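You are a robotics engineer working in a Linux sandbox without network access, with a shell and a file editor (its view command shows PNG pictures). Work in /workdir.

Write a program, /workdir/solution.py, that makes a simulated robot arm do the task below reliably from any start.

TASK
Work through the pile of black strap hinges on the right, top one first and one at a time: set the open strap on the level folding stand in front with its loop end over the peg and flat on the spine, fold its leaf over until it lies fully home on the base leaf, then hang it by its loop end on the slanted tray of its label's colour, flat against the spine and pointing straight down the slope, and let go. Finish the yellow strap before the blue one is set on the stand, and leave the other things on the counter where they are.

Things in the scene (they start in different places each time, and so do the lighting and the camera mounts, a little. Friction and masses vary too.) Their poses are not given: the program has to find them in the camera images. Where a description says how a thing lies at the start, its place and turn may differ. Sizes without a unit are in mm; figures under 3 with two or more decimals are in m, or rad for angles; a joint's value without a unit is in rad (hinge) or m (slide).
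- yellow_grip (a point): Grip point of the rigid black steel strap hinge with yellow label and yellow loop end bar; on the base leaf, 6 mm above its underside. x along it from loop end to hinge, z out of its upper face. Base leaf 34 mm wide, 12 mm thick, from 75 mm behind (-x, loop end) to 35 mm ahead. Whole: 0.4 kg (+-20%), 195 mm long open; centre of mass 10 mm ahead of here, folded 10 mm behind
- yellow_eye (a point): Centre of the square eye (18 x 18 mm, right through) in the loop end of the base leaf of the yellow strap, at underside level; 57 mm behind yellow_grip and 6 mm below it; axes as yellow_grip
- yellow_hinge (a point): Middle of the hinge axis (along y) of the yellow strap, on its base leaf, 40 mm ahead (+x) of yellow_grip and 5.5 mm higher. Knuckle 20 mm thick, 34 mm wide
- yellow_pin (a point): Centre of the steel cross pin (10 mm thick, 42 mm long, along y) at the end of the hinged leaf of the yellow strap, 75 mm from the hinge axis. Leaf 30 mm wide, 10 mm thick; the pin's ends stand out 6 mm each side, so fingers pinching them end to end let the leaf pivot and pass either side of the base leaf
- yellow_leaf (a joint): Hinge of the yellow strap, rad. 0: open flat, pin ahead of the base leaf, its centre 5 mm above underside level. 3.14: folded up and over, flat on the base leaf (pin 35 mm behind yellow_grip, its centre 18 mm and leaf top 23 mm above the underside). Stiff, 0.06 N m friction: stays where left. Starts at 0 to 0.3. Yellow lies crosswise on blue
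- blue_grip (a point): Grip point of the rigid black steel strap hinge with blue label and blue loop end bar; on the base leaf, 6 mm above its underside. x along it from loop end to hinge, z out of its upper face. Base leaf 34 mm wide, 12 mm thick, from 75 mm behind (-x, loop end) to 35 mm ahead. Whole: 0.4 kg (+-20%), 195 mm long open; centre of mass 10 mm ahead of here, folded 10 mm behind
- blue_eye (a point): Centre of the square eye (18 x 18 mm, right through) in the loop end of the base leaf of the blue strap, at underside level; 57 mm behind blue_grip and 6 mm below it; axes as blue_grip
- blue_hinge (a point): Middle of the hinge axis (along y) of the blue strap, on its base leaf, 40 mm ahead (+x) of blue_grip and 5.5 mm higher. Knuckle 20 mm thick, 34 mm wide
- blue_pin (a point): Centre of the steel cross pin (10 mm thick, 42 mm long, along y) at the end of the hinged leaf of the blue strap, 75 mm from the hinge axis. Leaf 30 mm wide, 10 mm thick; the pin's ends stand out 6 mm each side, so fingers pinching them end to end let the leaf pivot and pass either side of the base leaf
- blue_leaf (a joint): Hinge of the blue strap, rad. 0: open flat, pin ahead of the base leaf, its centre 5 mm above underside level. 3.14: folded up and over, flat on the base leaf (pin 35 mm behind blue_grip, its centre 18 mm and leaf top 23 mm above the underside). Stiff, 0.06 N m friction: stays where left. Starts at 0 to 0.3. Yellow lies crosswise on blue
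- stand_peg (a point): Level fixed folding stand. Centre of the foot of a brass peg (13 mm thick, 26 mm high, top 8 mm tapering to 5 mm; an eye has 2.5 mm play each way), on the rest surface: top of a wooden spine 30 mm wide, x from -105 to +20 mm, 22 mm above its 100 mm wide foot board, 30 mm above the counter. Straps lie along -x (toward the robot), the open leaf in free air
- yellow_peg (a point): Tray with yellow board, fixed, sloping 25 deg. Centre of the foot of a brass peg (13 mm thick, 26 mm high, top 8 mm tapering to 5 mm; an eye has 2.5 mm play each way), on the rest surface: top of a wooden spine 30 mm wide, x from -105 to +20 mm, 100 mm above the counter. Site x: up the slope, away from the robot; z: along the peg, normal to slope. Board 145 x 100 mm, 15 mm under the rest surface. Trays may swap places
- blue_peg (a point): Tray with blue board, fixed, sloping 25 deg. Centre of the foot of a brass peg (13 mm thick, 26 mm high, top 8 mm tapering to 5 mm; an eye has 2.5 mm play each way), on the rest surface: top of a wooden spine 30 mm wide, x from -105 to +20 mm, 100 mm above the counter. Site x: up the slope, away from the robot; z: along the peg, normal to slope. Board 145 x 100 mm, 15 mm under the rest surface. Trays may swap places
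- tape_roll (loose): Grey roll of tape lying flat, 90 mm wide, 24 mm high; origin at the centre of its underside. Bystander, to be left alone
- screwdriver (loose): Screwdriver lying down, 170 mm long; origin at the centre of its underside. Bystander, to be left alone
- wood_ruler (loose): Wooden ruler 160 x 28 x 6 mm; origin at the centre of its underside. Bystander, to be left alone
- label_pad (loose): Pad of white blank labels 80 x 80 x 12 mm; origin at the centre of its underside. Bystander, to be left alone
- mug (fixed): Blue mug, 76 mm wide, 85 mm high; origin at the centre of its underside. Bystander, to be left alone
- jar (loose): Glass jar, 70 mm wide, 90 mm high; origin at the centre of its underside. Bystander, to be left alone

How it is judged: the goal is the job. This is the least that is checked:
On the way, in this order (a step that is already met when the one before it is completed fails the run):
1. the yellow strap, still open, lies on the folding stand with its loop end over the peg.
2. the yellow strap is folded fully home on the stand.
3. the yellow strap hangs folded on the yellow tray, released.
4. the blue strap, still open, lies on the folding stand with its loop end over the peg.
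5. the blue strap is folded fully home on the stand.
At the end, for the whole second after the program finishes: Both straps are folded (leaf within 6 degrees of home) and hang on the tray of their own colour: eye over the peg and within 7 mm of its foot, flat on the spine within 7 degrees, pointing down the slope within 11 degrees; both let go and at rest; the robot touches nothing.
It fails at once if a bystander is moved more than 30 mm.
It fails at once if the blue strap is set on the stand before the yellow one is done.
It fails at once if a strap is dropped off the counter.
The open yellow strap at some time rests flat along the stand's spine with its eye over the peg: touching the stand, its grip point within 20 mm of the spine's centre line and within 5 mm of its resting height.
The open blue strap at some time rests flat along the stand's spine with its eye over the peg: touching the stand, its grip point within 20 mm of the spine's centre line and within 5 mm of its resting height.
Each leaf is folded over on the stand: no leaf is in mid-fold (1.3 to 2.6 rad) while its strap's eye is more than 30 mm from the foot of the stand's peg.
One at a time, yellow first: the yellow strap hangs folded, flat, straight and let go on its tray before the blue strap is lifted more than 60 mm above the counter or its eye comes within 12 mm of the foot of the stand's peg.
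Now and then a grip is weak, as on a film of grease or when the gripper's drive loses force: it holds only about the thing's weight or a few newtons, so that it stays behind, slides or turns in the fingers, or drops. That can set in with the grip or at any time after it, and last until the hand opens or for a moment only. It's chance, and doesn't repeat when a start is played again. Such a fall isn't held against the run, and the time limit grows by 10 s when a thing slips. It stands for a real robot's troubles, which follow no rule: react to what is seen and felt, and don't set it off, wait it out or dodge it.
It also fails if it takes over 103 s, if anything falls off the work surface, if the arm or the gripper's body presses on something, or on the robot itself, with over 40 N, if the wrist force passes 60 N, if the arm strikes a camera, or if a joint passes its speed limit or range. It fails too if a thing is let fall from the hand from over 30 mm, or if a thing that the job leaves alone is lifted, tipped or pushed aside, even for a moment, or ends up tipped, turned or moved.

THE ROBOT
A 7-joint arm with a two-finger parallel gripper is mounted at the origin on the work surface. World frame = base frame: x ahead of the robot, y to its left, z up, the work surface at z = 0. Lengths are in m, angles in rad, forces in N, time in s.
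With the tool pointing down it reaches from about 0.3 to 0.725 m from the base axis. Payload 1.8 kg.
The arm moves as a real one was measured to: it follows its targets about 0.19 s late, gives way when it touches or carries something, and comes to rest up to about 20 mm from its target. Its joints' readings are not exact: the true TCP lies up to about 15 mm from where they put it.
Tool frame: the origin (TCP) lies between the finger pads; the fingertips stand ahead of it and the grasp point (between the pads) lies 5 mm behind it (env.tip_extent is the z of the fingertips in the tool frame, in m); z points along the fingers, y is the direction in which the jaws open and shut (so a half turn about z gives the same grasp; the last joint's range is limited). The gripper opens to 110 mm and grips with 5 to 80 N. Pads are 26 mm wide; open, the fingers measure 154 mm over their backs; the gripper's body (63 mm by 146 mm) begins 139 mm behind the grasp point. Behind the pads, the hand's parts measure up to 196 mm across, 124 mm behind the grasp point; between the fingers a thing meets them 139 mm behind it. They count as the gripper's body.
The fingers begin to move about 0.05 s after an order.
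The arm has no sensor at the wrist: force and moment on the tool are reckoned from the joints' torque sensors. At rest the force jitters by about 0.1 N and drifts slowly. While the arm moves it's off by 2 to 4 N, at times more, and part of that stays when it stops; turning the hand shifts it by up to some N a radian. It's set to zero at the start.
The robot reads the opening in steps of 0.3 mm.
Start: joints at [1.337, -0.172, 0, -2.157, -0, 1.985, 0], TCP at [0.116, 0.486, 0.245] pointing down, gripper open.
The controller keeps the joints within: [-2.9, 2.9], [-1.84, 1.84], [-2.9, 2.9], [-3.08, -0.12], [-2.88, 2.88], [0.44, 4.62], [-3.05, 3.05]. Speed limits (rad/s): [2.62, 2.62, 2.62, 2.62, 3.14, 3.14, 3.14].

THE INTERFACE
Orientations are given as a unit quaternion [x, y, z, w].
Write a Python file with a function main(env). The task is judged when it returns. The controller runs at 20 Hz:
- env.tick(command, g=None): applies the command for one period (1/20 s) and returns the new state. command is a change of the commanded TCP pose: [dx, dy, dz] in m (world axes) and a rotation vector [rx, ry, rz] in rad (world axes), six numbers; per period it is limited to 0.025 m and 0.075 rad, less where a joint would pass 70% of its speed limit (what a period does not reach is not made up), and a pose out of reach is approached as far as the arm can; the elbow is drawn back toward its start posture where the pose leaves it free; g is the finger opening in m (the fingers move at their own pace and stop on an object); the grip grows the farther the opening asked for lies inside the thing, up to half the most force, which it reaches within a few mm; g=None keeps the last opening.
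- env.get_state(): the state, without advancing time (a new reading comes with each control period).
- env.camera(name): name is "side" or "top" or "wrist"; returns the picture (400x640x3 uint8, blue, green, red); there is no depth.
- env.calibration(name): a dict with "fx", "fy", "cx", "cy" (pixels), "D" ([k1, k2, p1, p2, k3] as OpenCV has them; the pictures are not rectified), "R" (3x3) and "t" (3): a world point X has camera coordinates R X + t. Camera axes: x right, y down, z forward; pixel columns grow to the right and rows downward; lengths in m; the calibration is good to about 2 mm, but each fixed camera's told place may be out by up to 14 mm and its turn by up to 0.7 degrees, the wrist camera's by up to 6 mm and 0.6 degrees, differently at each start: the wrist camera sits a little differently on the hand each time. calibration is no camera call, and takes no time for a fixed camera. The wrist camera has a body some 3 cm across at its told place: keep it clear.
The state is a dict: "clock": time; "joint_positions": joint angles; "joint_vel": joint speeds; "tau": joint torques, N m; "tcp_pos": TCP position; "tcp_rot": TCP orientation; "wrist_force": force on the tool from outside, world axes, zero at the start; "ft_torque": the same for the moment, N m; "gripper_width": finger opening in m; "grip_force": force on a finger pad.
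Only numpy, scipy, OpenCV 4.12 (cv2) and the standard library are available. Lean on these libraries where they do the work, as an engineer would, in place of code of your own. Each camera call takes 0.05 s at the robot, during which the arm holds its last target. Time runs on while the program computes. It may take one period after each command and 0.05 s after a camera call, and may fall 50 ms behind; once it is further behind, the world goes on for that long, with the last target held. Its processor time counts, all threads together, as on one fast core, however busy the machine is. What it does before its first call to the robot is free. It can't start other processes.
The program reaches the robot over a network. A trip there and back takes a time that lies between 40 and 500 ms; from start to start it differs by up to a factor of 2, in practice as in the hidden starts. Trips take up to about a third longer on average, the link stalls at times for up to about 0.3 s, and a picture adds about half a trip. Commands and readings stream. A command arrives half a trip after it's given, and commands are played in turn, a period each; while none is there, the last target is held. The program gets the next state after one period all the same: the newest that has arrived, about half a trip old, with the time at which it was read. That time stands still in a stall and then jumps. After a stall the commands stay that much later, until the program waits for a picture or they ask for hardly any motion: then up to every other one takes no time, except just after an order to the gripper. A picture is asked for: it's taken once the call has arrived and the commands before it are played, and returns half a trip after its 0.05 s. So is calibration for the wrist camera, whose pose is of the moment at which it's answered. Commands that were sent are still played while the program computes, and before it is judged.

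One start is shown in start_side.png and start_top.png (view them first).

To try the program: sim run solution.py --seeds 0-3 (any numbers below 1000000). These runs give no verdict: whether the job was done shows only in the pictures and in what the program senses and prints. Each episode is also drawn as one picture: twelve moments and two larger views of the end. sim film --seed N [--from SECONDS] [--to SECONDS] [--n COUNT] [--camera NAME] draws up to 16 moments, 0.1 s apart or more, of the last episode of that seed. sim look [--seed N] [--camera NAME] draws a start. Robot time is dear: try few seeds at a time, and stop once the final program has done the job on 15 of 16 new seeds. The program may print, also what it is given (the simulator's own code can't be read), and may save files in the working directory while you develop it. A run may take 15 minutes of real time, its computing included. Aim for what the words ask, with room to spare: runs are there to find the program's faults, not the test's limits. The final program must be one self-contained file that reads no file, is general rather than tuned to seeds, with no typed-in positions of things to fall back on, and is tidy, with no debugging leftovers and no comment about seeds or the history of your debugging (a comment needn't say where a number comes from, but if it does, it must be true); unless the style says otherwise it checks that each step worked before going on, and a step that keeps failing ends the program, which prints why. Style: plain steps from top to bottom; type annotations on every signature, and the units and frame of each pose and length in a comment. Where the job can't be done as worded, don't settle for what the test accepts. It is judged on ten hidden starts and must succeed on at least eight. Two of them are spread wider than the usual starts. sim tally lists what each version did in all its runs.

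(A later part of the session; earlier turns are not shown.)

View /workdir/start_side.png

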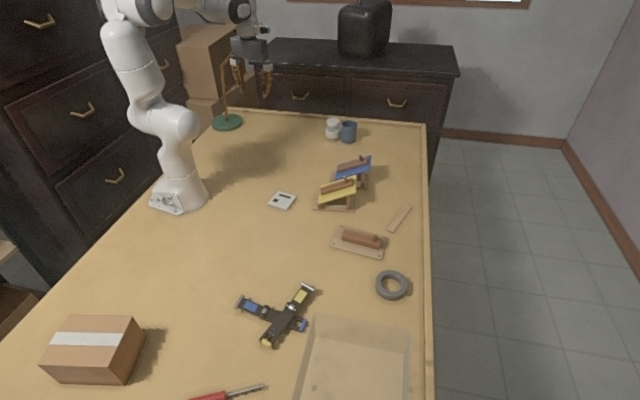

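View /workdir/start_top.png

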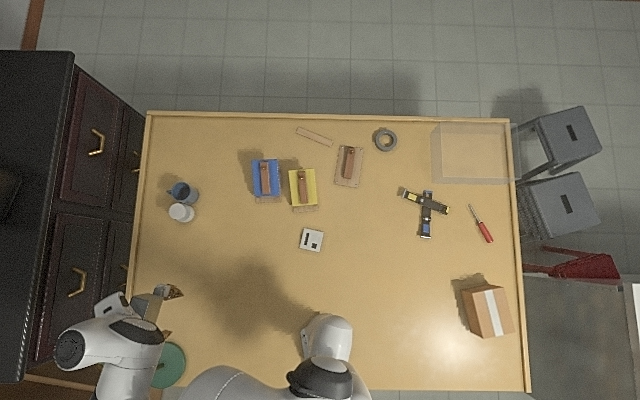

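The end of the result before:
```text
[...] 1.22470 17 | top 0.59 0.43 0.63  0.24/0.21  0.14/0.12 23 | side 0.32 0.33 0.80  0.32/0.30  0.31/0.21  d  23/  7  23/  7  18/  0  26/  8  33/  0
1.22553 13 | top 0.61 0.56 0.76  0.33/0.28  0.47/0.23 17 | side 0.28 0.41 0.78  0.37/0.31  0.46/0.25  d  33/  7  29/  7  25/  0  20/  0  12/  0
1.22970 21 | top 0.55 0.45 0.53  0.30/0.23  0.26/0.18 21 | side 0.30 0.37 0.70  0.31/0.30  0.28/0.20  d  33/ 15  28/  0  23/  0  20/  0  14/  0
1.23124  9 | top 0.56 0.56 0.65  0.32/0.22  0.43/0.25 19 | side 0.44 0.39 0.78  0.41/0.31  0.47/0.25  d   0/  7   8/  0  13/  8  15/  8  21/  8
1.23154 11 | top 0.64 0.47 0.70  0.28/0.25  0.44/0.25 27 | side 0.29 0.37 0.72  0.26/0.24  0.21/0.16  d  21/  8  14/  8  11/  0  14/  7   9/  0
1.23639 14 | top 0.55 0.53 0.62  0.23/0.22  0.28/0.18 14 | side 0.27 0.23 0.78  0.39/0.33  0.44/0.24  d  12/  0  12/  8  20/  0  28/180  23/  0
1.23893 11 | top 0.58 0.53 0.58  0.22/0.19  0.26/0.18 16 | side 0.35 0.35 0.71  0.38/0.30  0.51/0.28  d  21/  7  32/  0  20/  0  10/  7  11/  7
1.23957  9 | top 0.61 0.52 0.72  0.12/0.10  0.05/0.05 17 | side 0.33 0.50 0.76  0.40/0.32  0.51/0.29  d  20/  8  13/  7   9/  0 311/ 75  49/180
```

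```bash
cd /workdir; md5sum solution.py; sim run solution.py --seeds 200-204 | grep -v -e printed: -e drawn
```

```text
e176e3374ba912f388294614fb414a76  solution.py
seed 200: ran (80.92 s, 0.61 s of it while the program computed)
  peaks (forces smoothed over 0.04 s; joint_speed as a share of its limit): {'wrist_N': 9.14, 'joint_speed': 0.52}
    The yellow strap hangs folded on its tray.
    blue strap, step 'set on the stand': it slipped out of the fingers
    blue strap, step 'hang': it slipped out of the fingers
    The blue strap hangs folded on its tray.
seed 201: ran (64.46 s, 0.43 s of it while the program computed)
  peaks (forces smoothed over 0.04 s; joint_speed as a share of its limit): {'wrist_N': 6.66, 'joint_speed': 0.39}
    The yellow strap hangs folded on its tray.
    The blue strap hangs folded on its tray.
seed 202: ran (57.98 s, 0.44 s of it while the program computed)
  peaks (forces smoothed over 0.04 s; joint_speed as a share of its limit): {'wrist_N': 8.92, 'joint_speed': 0.46}
    The yellow strap hangs folded on its tray.
    The blue strap hangs folded on its tray.
seed 203: ran (64.14 s, 0.42 s of it while the program computed)
  peaks (forces smoothed over 0.04 s; joint_speed as a share of its limit): {'wrist_N': 8.99, 'joint_speed': 0.46}
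    The yellow strap hangs folded on its tray.
    The blue strap hangs folded on its tray.
seed 204: ran (66.38 s, 0.37 s of it while the program computed)
  peaks (forces smoothed over 0.04 s; joint_speed as a share of its limit): {'wrist_N': 8.1, 'joint_speed': 0.39}
    The yellow strap hangs folded on its tray.
    The blue strap hangs folded on its tray.
5 run
```

```bash
cd /workdir; sim run solution.py --seeds 205-210 | grep -v -e printed: -e drawn
```

```text
seed 205: ran (84.23 s, 0.88 s of it while the program computed)
  peaks (forces smoothed over 0.04 s; joint_speed as a share of its limit): {'wrist_N': 8.44, 'joint_speed': 0.53}
    yellow strap, step 'set on the stand': it slipped out of the fingers
    The yellow strap hangs folded on its tray.
    blue strap, step 'set on the stand': it slipped out of the fingers
    The blue strap hangs folded on its tray.
seed 206: ran (65.39 s, 0.37 s of it while the program computed)
  peaks (forces smoothed over 0.04 s; joint_speed as a share of its limit): {'wrist_N': 6.45, 'joint_speed': 0.44}
    The yellow strap hangs folded on its tray.
    The blue strap hangs folded on its tray.
seed 207: ran (63.88 s, 0.57 s of it while the program computed)
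  peaks (forces smoothed over 0.04 s; joint_speed as a share of its limit): {'wrist_N': 7.97, 'joint_speed': 0.49}
    The yellow strap hangs folded on its tray.
    The blue strap hangs folded on its tray.
seed 208: ran (63.68 s, 0.42 s of it while the program computed)
  peaks (forces smoothed over 0.04 s; joint_speed as a share of its limit): {'wrist_N': 10.75, 'joint_speed': 0.44}
    The yellow strap hangs folded on its tray.
    The blue strap hangs folded on its tray.
seed 209: ran (73.48 s, 0.49 s of it while the program computed)
  peaks (forces smoothed over 0.04 s; joint_speed as a share of its limit): {'wrist_N': 6.89, 'joint_speed': 0.38}
    The yellow strap hangs folded on its tray.
    blue strap, step 'hang': it slipped out of the fingers
    The blue strap hangs folded on its tray.
seed 210: ran (61.18 s, 0.38 s of it while the program computed)
  peaks (forces smoothed over 0.04 s; joint_speed as a share of its limit): {'wrist_N': 7.97, 'joint_speed': 0.51}
    The yellow strap hangs folded on its tray.
    The blue strap hangs folded on its tray.
6 run
```

```bash
cd /workdir; sim run solution.py --seeds 211-215 | grep -v -e printed: -e drawn; sim tally | tail -8; python3 - <<'E'
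import cv2,glob,numpy as np
for n,r in enumerate((range(200,208),range(208,216))):
    L=[]
    for s in r:
        im=cv2.imread(glob.glob(f'pics/film_*_{s}.png')[0])[675:]
        im=np.hstack([im[:,120:520],cv2.resize(im[110:335,690:990],None,fx=2,fy=2,interpolation=cv2.INTER_CUBIC)[:450]]);cv2.putText(im,str(s),(5,40),0,1,(255,255,255),2);L.append(im)
    cv2.imwrite(f'e{n}.png',np.vstack([np.hstack(L[i:i+2]) for i in range(0,8,2)]))
E
```

View /workdir/e0.png

View /workdir/e1.png

```text
seed 211: ran (63.23 s, 0.5 s of it while the program computed)
  peaks (forces smoothed over 0.04 s; joint_speed as a share of its limit): {'wrist_N': 6.83, 'joint_speed': 0.48}
    The yellow strap hangs folded on its tray.
    The blue strap hangs folded on its tray.
seed 212: ran (67.38 s, 0.42 s of it while the program computed)
  peaks (forces smoothed over 0.04 s; joint_speed as a share of its limit): {'wrist_N': 13.23, 'joint_speed': 0.48}
    The yellow strap hangs folded on its tray.
    The blue strap hangs folded on its tray.
seed 213: ran (79.87 s, 0.67 s of it while the program computed)
  peaks (forces smoothed over 0.04 s; joint_speed as a share of its limit): {'wrist_N': 10.69, 'joint_speed': 0.49}
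    yellow strap, step 'hang': it slipped out of the fingers
    yellow strap, step 'hang': it slipped out of the fingers
    The yellow strap hangs folded on its tray.
    The blue strap hangs folded on its tray.
seed 214: ran (59.96 s, 0.42 s of it while the program computed)
  peaks (forces smoothed over 0.04 s; joint_speed as a share of its limit): {'wrist_N': 8.84, 'joint_speed': 0.54}
    The yellow strap hangs folded on its tray.
    The blue strap hangs folded on its tray.
seed 215: ran (64.77 s, 0.46 s of it while the program computed)
  peaks (forces smoothed over 0.04 s; joint_speed as a share of its limit): {'wrist_N': 10.72, 'joint_speed': 0.51}
    The yellow strap hangs folded on its tray.
    The blue strap hangs folded on its tray.
5 run
version 13, probe5.py: 24 runs, on seeds 17-40; peak wrist force 0 N, highest fall 0 mm, largest shift of a thing to be left alone 0 mm
version 14, trial.py: 1 runs, on seeds 20; peak wrist force 8 N, highest fall 0 mm, largest shift of a thing to be left alone 0 mm
version 15, trial.py: 3 runs, on seeds 17,19,24; peak wrist force 8 N, highest fall 28 mm, largest shift of a thing to be left alone 0 mm
version 16, trial.py: 6 runs, on seeds 25-30; peak wrist force 14 N, highest fall 82 mm, largest shift of a thing to be left alone 20 mm
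version 17, solution.py: 10 runs, on seeds 100-109; peak wrist force 8 N, highest fall 0 mm, largest shift of a thing to be left alone 0 mm
version 18, trial.py: 1 runs, on seeds 108; peak wrist force 2 N, highest fall 0 mm, largest shift of a thing to be left alone 0 mm
version 19, trial.py: 1 runs, on seeds 108; peak wrist force 8 N, highest fall 0 mm, largest shift of a thing to be left alone 0 mm
version 20, solution.py as it stands: 16 runs, on seeds 200-215; peak wrist force 13 N, highest fall 0 mm, largest shift of a thing to be left alone 0 mm
```

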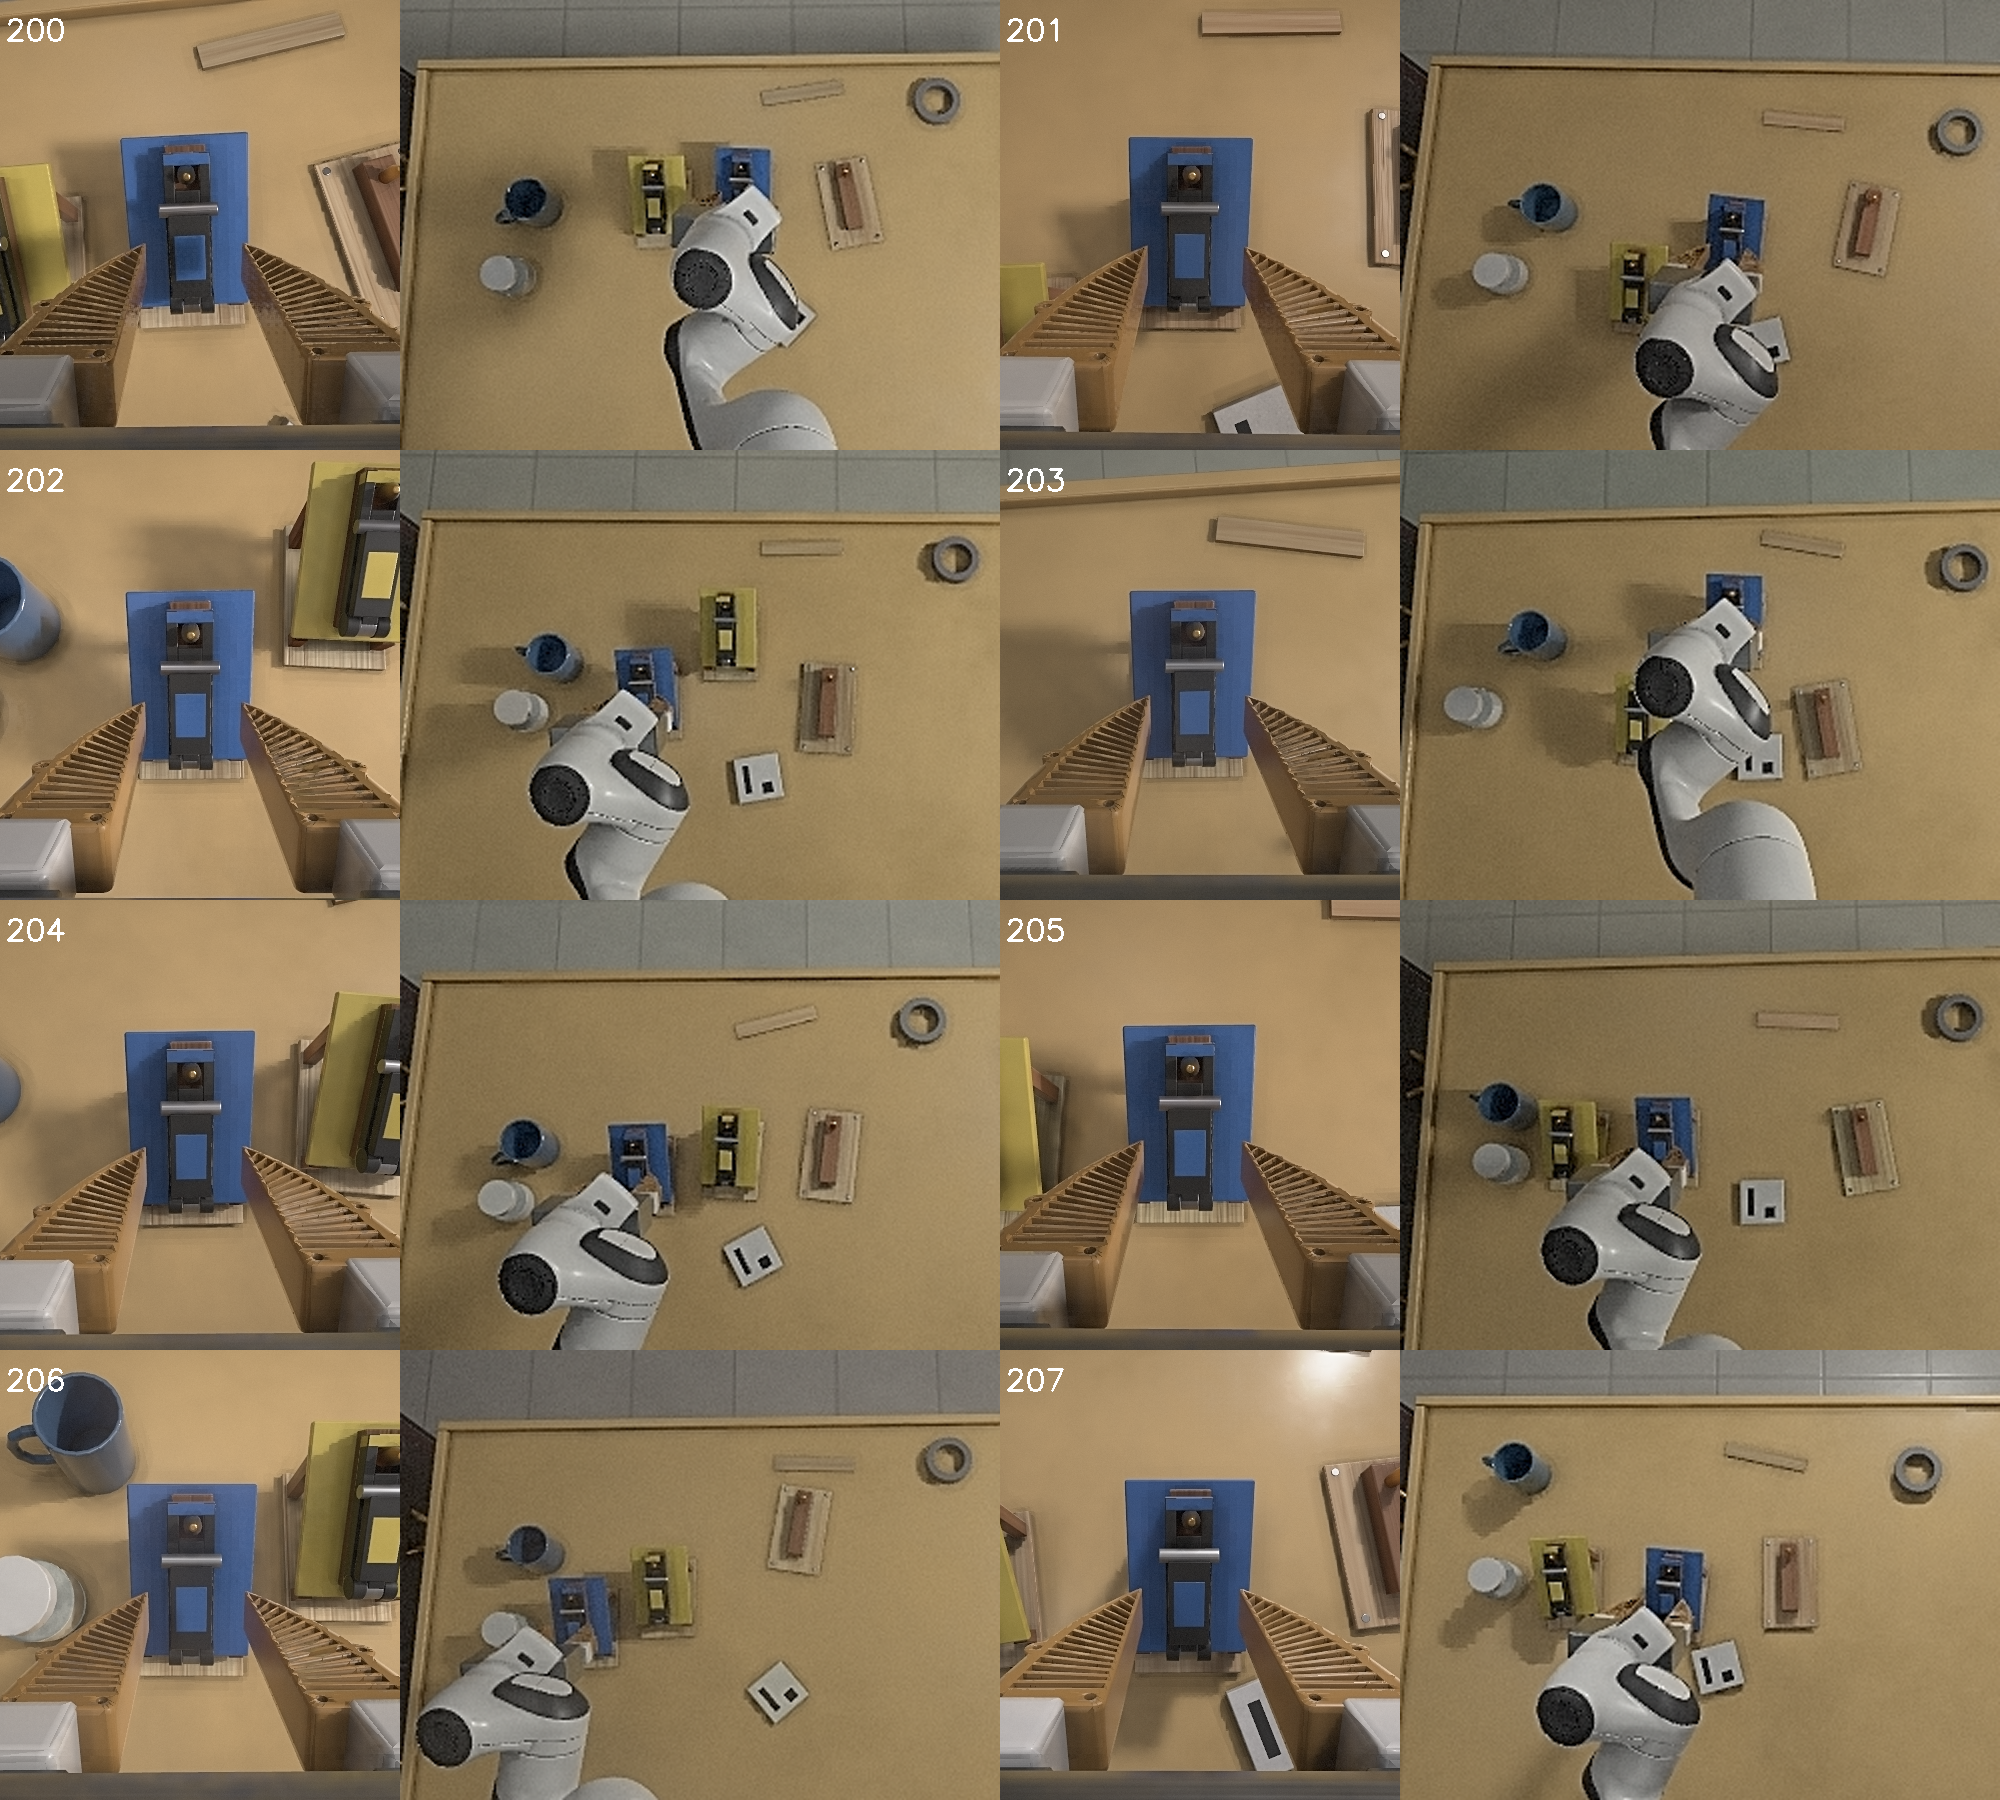

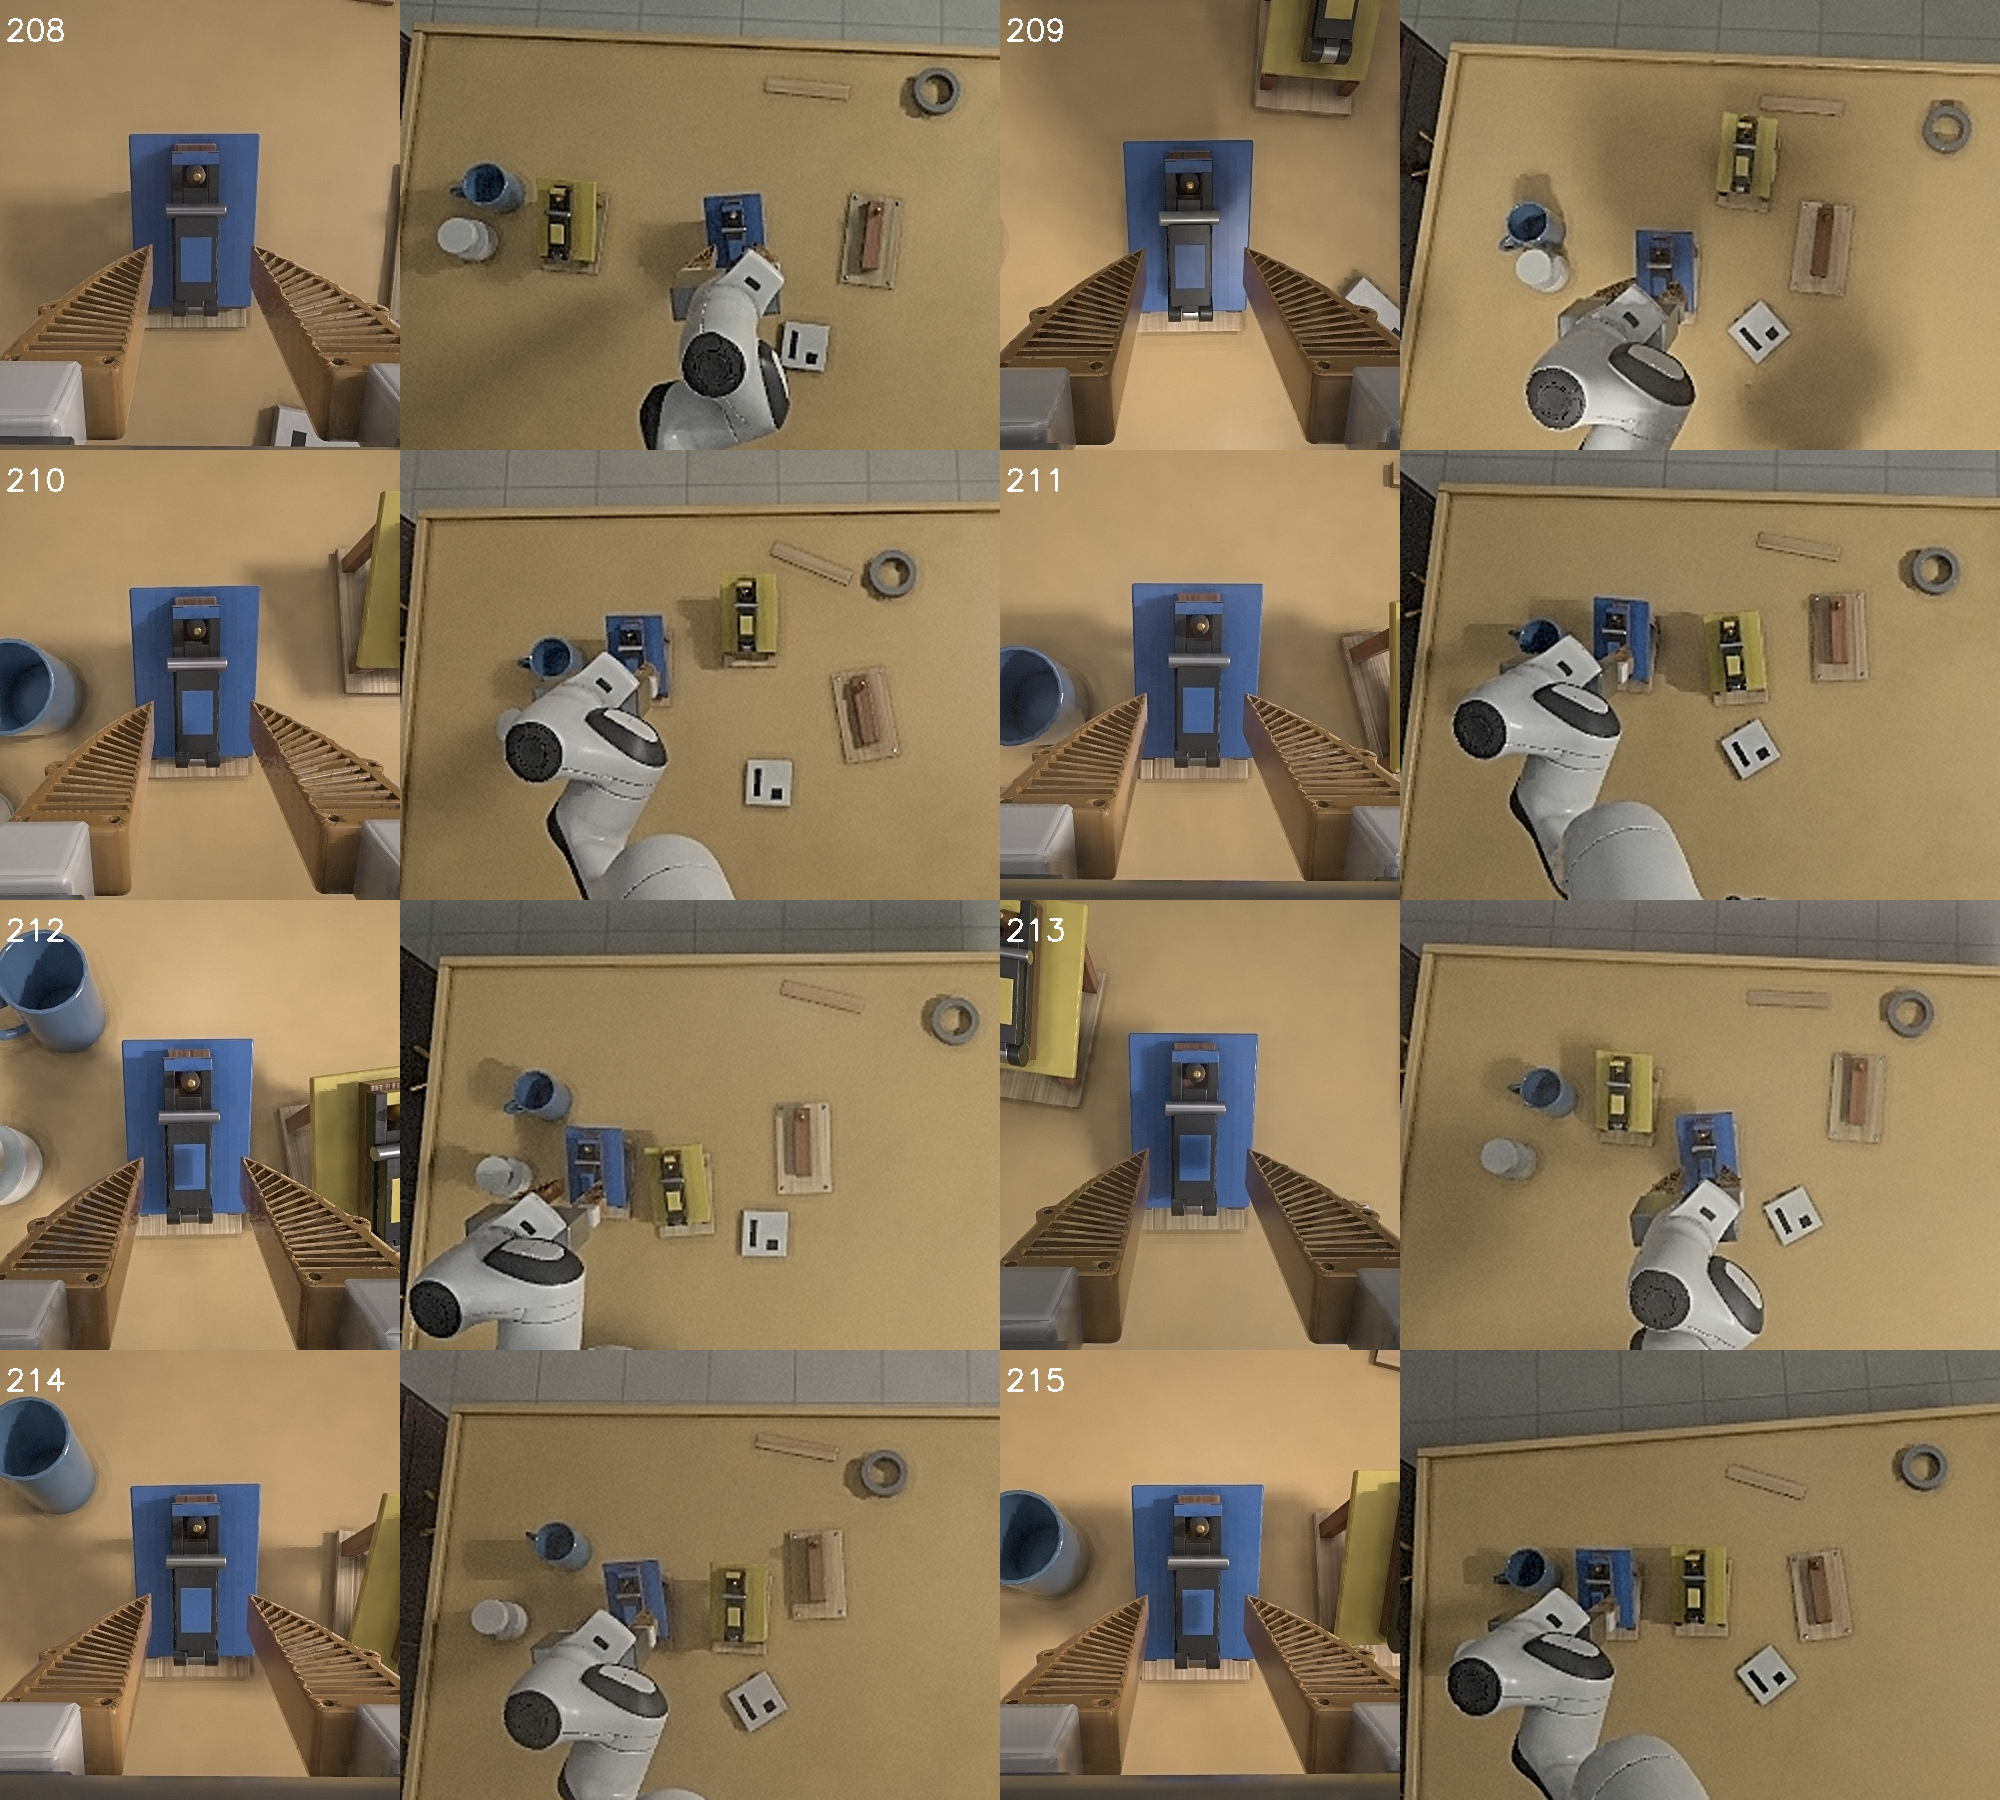

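```bash
cd /workdir; md5sum solution.py; grep -n -i -e seed -e debug -e 'open(' -e pickle solution.py; grep -n 'print(' solution.py; awk 'length>120' solution.py | wc -l; sed -n '/^# -* finding things/,/^# -* handling/p' solution.py
```

```text
e176e3374ba912f388294614fb414a76  solution.py
903:            print(f"{colour} strap, step '{step}': {mishap}")
920:            print(f"The {colour} strap hangs folded on its tray.")
922:        print(f"Stopped: {reason}.")
0
# ---------------------------------------------------------------- finding things

CLEAR_HEIGHT = 0.18     # m, TCP height at which a held strap passes over the trays
LOW_HEIGHT = 0.09       # m, TCP height at which it passes over the stand
LOOKOUT_HEIGHT = 0.25   # m, TCP height from which a lost strap is looked for
LYING_HEIGHT = 0.012    # m, grip point of a strap on the counter or on the other strap, give or take 6 mm
FACING_DOWN = pose(yaw=np.pi, roll=np.pi)   # tool in the strap frame, camera over the loop end
SEATED = pose(yaw=np.pi) @ pose(-EYE)       # strap in the fixture frame, eye at the foot of the peg
# Turns about the vertical (rad) that a search tries.
ALL_ROUND = np.radians(np.arange(0, 360, 7.5))
AHEAD = np.radians(np.arange(-45, 46, 7.5))
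SMALL_TURNS = np.radians([-10, -5, 0, 5, 10])
NEAR_SPREAD = (0.01, 0.01, 0.006, 0.015, 0.02, 0.1, 0.15)   # m and rad, see fit(): a strap that lies as expected
LOOSE_SPREAD = (0.01, 0.01, 0.015, 0.1, 0.1, 0.1, 0.15)     # m and rad: one that lies anyhow
SURE = 0.7      # support of a strap's fit that needs no second try
LIKELY = 0.5    # least support of a strap's fit that is acted on


def backed_off(tool: Array, distance: float) -> Array:
    """A tool pose drawn back along the fingers (m)."""
    return tool @ pose((0, 0, -distance))


def lifted(tool: Array, height: float) -> Array:
    """A tool pose drawn back along the fingers to at least a height (m)."""
    return backed_off(tool, max(height - tool[2, 3], 0) / -tool[2, 2])


def grasp_pose(strap: Thing, tips: float = -0.004) -> Array:
    """Tool pose that holds the base leaf at the centre of mass, the fingertips at a z (m) of the strap frame."""
    along = -0.008 if strap.leaf > 2 else 0.010   # m, strap frame
    tool = strap.pose @ pose((along, 0, tips + TIP)) @ FACING_DOWN
    yaw = azimuth(tool) + np.clip(wrist_turn(tool), -2.85, 2.85)
    pitch = np.clip(-np.arcsin(tool[2, 0]), -0.55, 0.55)
    return pose(tool[:3, 3], yaw, pitch, np.pi)


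def seat_error(strap: Array, fixture: Thing) -> Array:
    """A strap pose's eye relative to the foot of the peg (m) and its turn from straight (rad), fixture frame."""
    return difference(inv(fixture.pose) @ strap @ inv(SEATED), np.eye(4))


def is_seated(strap: Array, fixture: Thing) -> bool:
    """Whether a strap at this pose lies flat along the spine with its eye over the peg."""
    return bool((abs(seat_error(strap, fixture)) < (0.010, 0.010, 0.010, 0.1, 0.1, 0.14)).all())


def find_things(views: list[View]) -> tuple[Thing, dict[str, Thing], dict[str, Thing]]:
    """Rough poses of the stand, the trays and the straps, each from the fixed camera that shows it best.

    Each search is given the middle (m, world frame) and half the size (m) of the area that it covers:
    the left of the counter for the trays, the front for the stand and the right for the pile.
    """
    trays, straps = {}, {}
    for colour in ("yellow", "blue"):
        tray = Thing(fixture_parts(colour), pose((0.6, 0.25, TRAY_HEIGHT), pitch=-TRAY_SLOPE))
        trays[colour] = likeliest(search(view, tray, (0.25, 0.45), AHEAD, 0.004) for view in views)
    views = [view.without(trays["yellow"]).without(trays["blue"]) for view in views]
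    stand = Thing(fixture_parts(None), pose((0.6, 0, STAND_HEIGHT)))
    stand = likeliest(search(view, stand, (0.22, 0.3), AHEAD, 0.004) for view in views)
    strap = Thing(strap_parts("yellow"), pose((0.5, -0.3, 0.018)), 0.15)
    straps["yellow"] = likeliest(search(view, strap, (0.25, 0.35), ALL_ROUND, 0.004) for view in views)
    strap = Thing(strap_parts("blue"), pose((*straps["yellow"].pose[:2, 3], 0.006)), 0.15)
    straps["blue"] = likeliest(search(view, strap, (0.12, 0.12), ALL_ROUND, 0.004) for view in views)
    return stand, trays, straps


def go_above(robot: Robot, fixture: Thing, aside: float = 0.0) -> None:
    """Bring the hand to where the wrist camera sees the whole stand or tray, some way (m) to one side."""
    robot.move(fixture.pose @ pose((-0.07, aside, 0.14), roll=np.pi))   # m, tool in the fixture frame
    robot.settle()


def survey(robot: Robot, fixture: Thing, name: str) -> None:
    """Measure the stand or a tray with the wrist camera."""
    for aside in (0, 0.035, -0.035):   # m; glare moves with the viewpoint
        go_above(robot, fixture, aside)
        view = robot.wrist_view()
        found = search(view, fixture, (0.06, 0.06), SMALL_TURNS, 0.002)
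        found = fit(view, found, (0.01, 0.01, 0.008, 0.012, 0.012, 0.1, FIXED))
        if found.support > 0.35:
            fixture.pose = found.pose
            return
        fixture.pose[:2, 3] = found.pose[:2, 3]
    raise GiveUp(f"the {name} was not found")


def hover_over(robot: Robot, strap: Thing, distance: float) -> None:
    """Bring the open hand to a distance (m) above where it would grip the strap."""
    robot.opening = 0.09                              # m
    hover = backed_off(grasp_pose(strap), distance)   # tool, world frame
    robot.move(lifted(robot.target, min(CLEAR_HEIGHT, robot.target[2, 3] + 0.15)), lifted(hover, CLEAR_HEIGHT), hover)
    robot.settle()


def lying_poses(view: View, strap: Thing) -> list[Thing]:
    """The strap near the same place in the picture, at the heights that match best and tilted in various ways."""
    ray = (view.camera - strap.pose)[:3, 3]            # m, world axes
    level = []
    for height in (LYING_HEIGHT, 0.03, 0.055, 0.08):   # m above the counter
        position = strap.pose[:3, 3] + ray / ray[2] * (height - strap.pose[2, 3])
        guess = replace(strap, pose=pose(position, heading(strap.pose)))
        level.append(search(view, guess, (0.03, 0.03), ALL_ROUND, 0.003))
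    tilts = [pose(pitch=pitch, roll=roll) for pitch in (-0.4, -0.2, 0, 0.2, 0.4) for roll in (-0.4, 0, 0.4)]
    tilts += [pose(roll=-1.4), pose(roll=1.4)]         # rad, strap frame
    level.sort(key=lambda thing: -thing.support)
    return [replace(thing, pose=thing.pose @ tilt) for thing in level[:2] for tilt in tilts]


def look_at(robot: Robot, strap: Thing, roughly_known: bool = False) -> Thing:
    """Measure a strap from where the hand is."""
    view = robot.wrist_view()
    guesses = [strap, search(view, strap, (0.06, 0.06), ALL_ROUND, 0.003)] if roughly_known else [strap]
    guesses = [search(view, guess, (0.01, 0.01), SMALL_TURNS, 0.002) for guess in guesses]
    found = likeliest(fit(view, guess, NEAR_SPREAD) for guess in guesses)
    if found.support < SURE:   # the leaf may stand at another angle
        other = best_fit(view, [replace(strap, leaf=angle) for angle in np.linspace(0, np.pi, 22)], NEAR_SPREAD)
        found = other if other.support > max(found.support, LIKELY) else found
    if found.support < SURE:   # the strap may lean on something
        other = best_fit(view, lying_poses(view, found), LOOSE_SPREAD)
        found = other if other.support > found.support + 0.08 else found
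    if found.support < LIKELY:
        raise Mishap("it is not where it should be")
    if abs(found.pose[2, 1]) > np.sin(np.radians(45)):
        raise Mishap("it lies on its side")
    return found


def locate(robot: Robot, strap: Thing, distance: float) -> Thing:
    """Measure a roughly known strap from a distance (m) above it; once more if it was far off."""
    for _ in range(2):
        hover_over(robot, strap, distance)
        guess, strap = strap, look_at(robot, strap, roughly_known=True)
        change = difference(strap.pose, guess.pose)
        if norm(change[:2]) < 0.045 and abs(change[5]) < 0.35:
            break
    return strap


def find_nearby(robot: Robot, strap: Thing, fixtures: Sequence[Thing]) -> Thing:
    """Look for a lost strap from high above the hand's place: on the fixtures' pegs, else on the counter."""
    centre = robot.tool[:2, 3]   # m, world x and y
    lookout = pose((*(centre * 0.92), LOOKOUT_HEIGHT), azimuth(robot.tool), roll=np.pi)   # tool, world frame
    robot.move(lifted(robot.target, LOW_HEIGHT))
    robot.opening = 0.11         # m, out of the camera's way
    robot.move(lifted(robot.target, CLEAR_HEIGHT), lookout)
    robot.settle()
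    view = robot.wrist_view()
    found = likeliest(fit(view, replace(strap, pose=fixture.pose @ SEATED), NEAR_SPREAD) for fixture in fixtures)
    if found.support < SURE:
        found = search(view, replace(strap, pose=pose((*centre, LYING_HEIGHT))), (0.2, 0.25), ALL_ROUND, 0.004)
    return locate(robot, found, 0.13)


def find_anywhere(robot: Robot, strap: Thing) -> Thing:
    """Take the arm out of the way and look for a lost strap with the fixed cameras."""
    robot.move(lifted(robot.target, LOOKOUT_HEIGHT), robot.start)
    robot.settle()
    strap = replace(strap, pose=pose((0.5, 0, LYING_HEIGHT)))   # m, world frame: middle of the arm's reach
    found = likeliest(search(view, strap, (0.25, 0.6), ALL_ROUND, 0.004) for view in robot.fixed_views())
    return locate(robot, found, 0.13)


# ---------------------------------------------------------------- handling a strap
```

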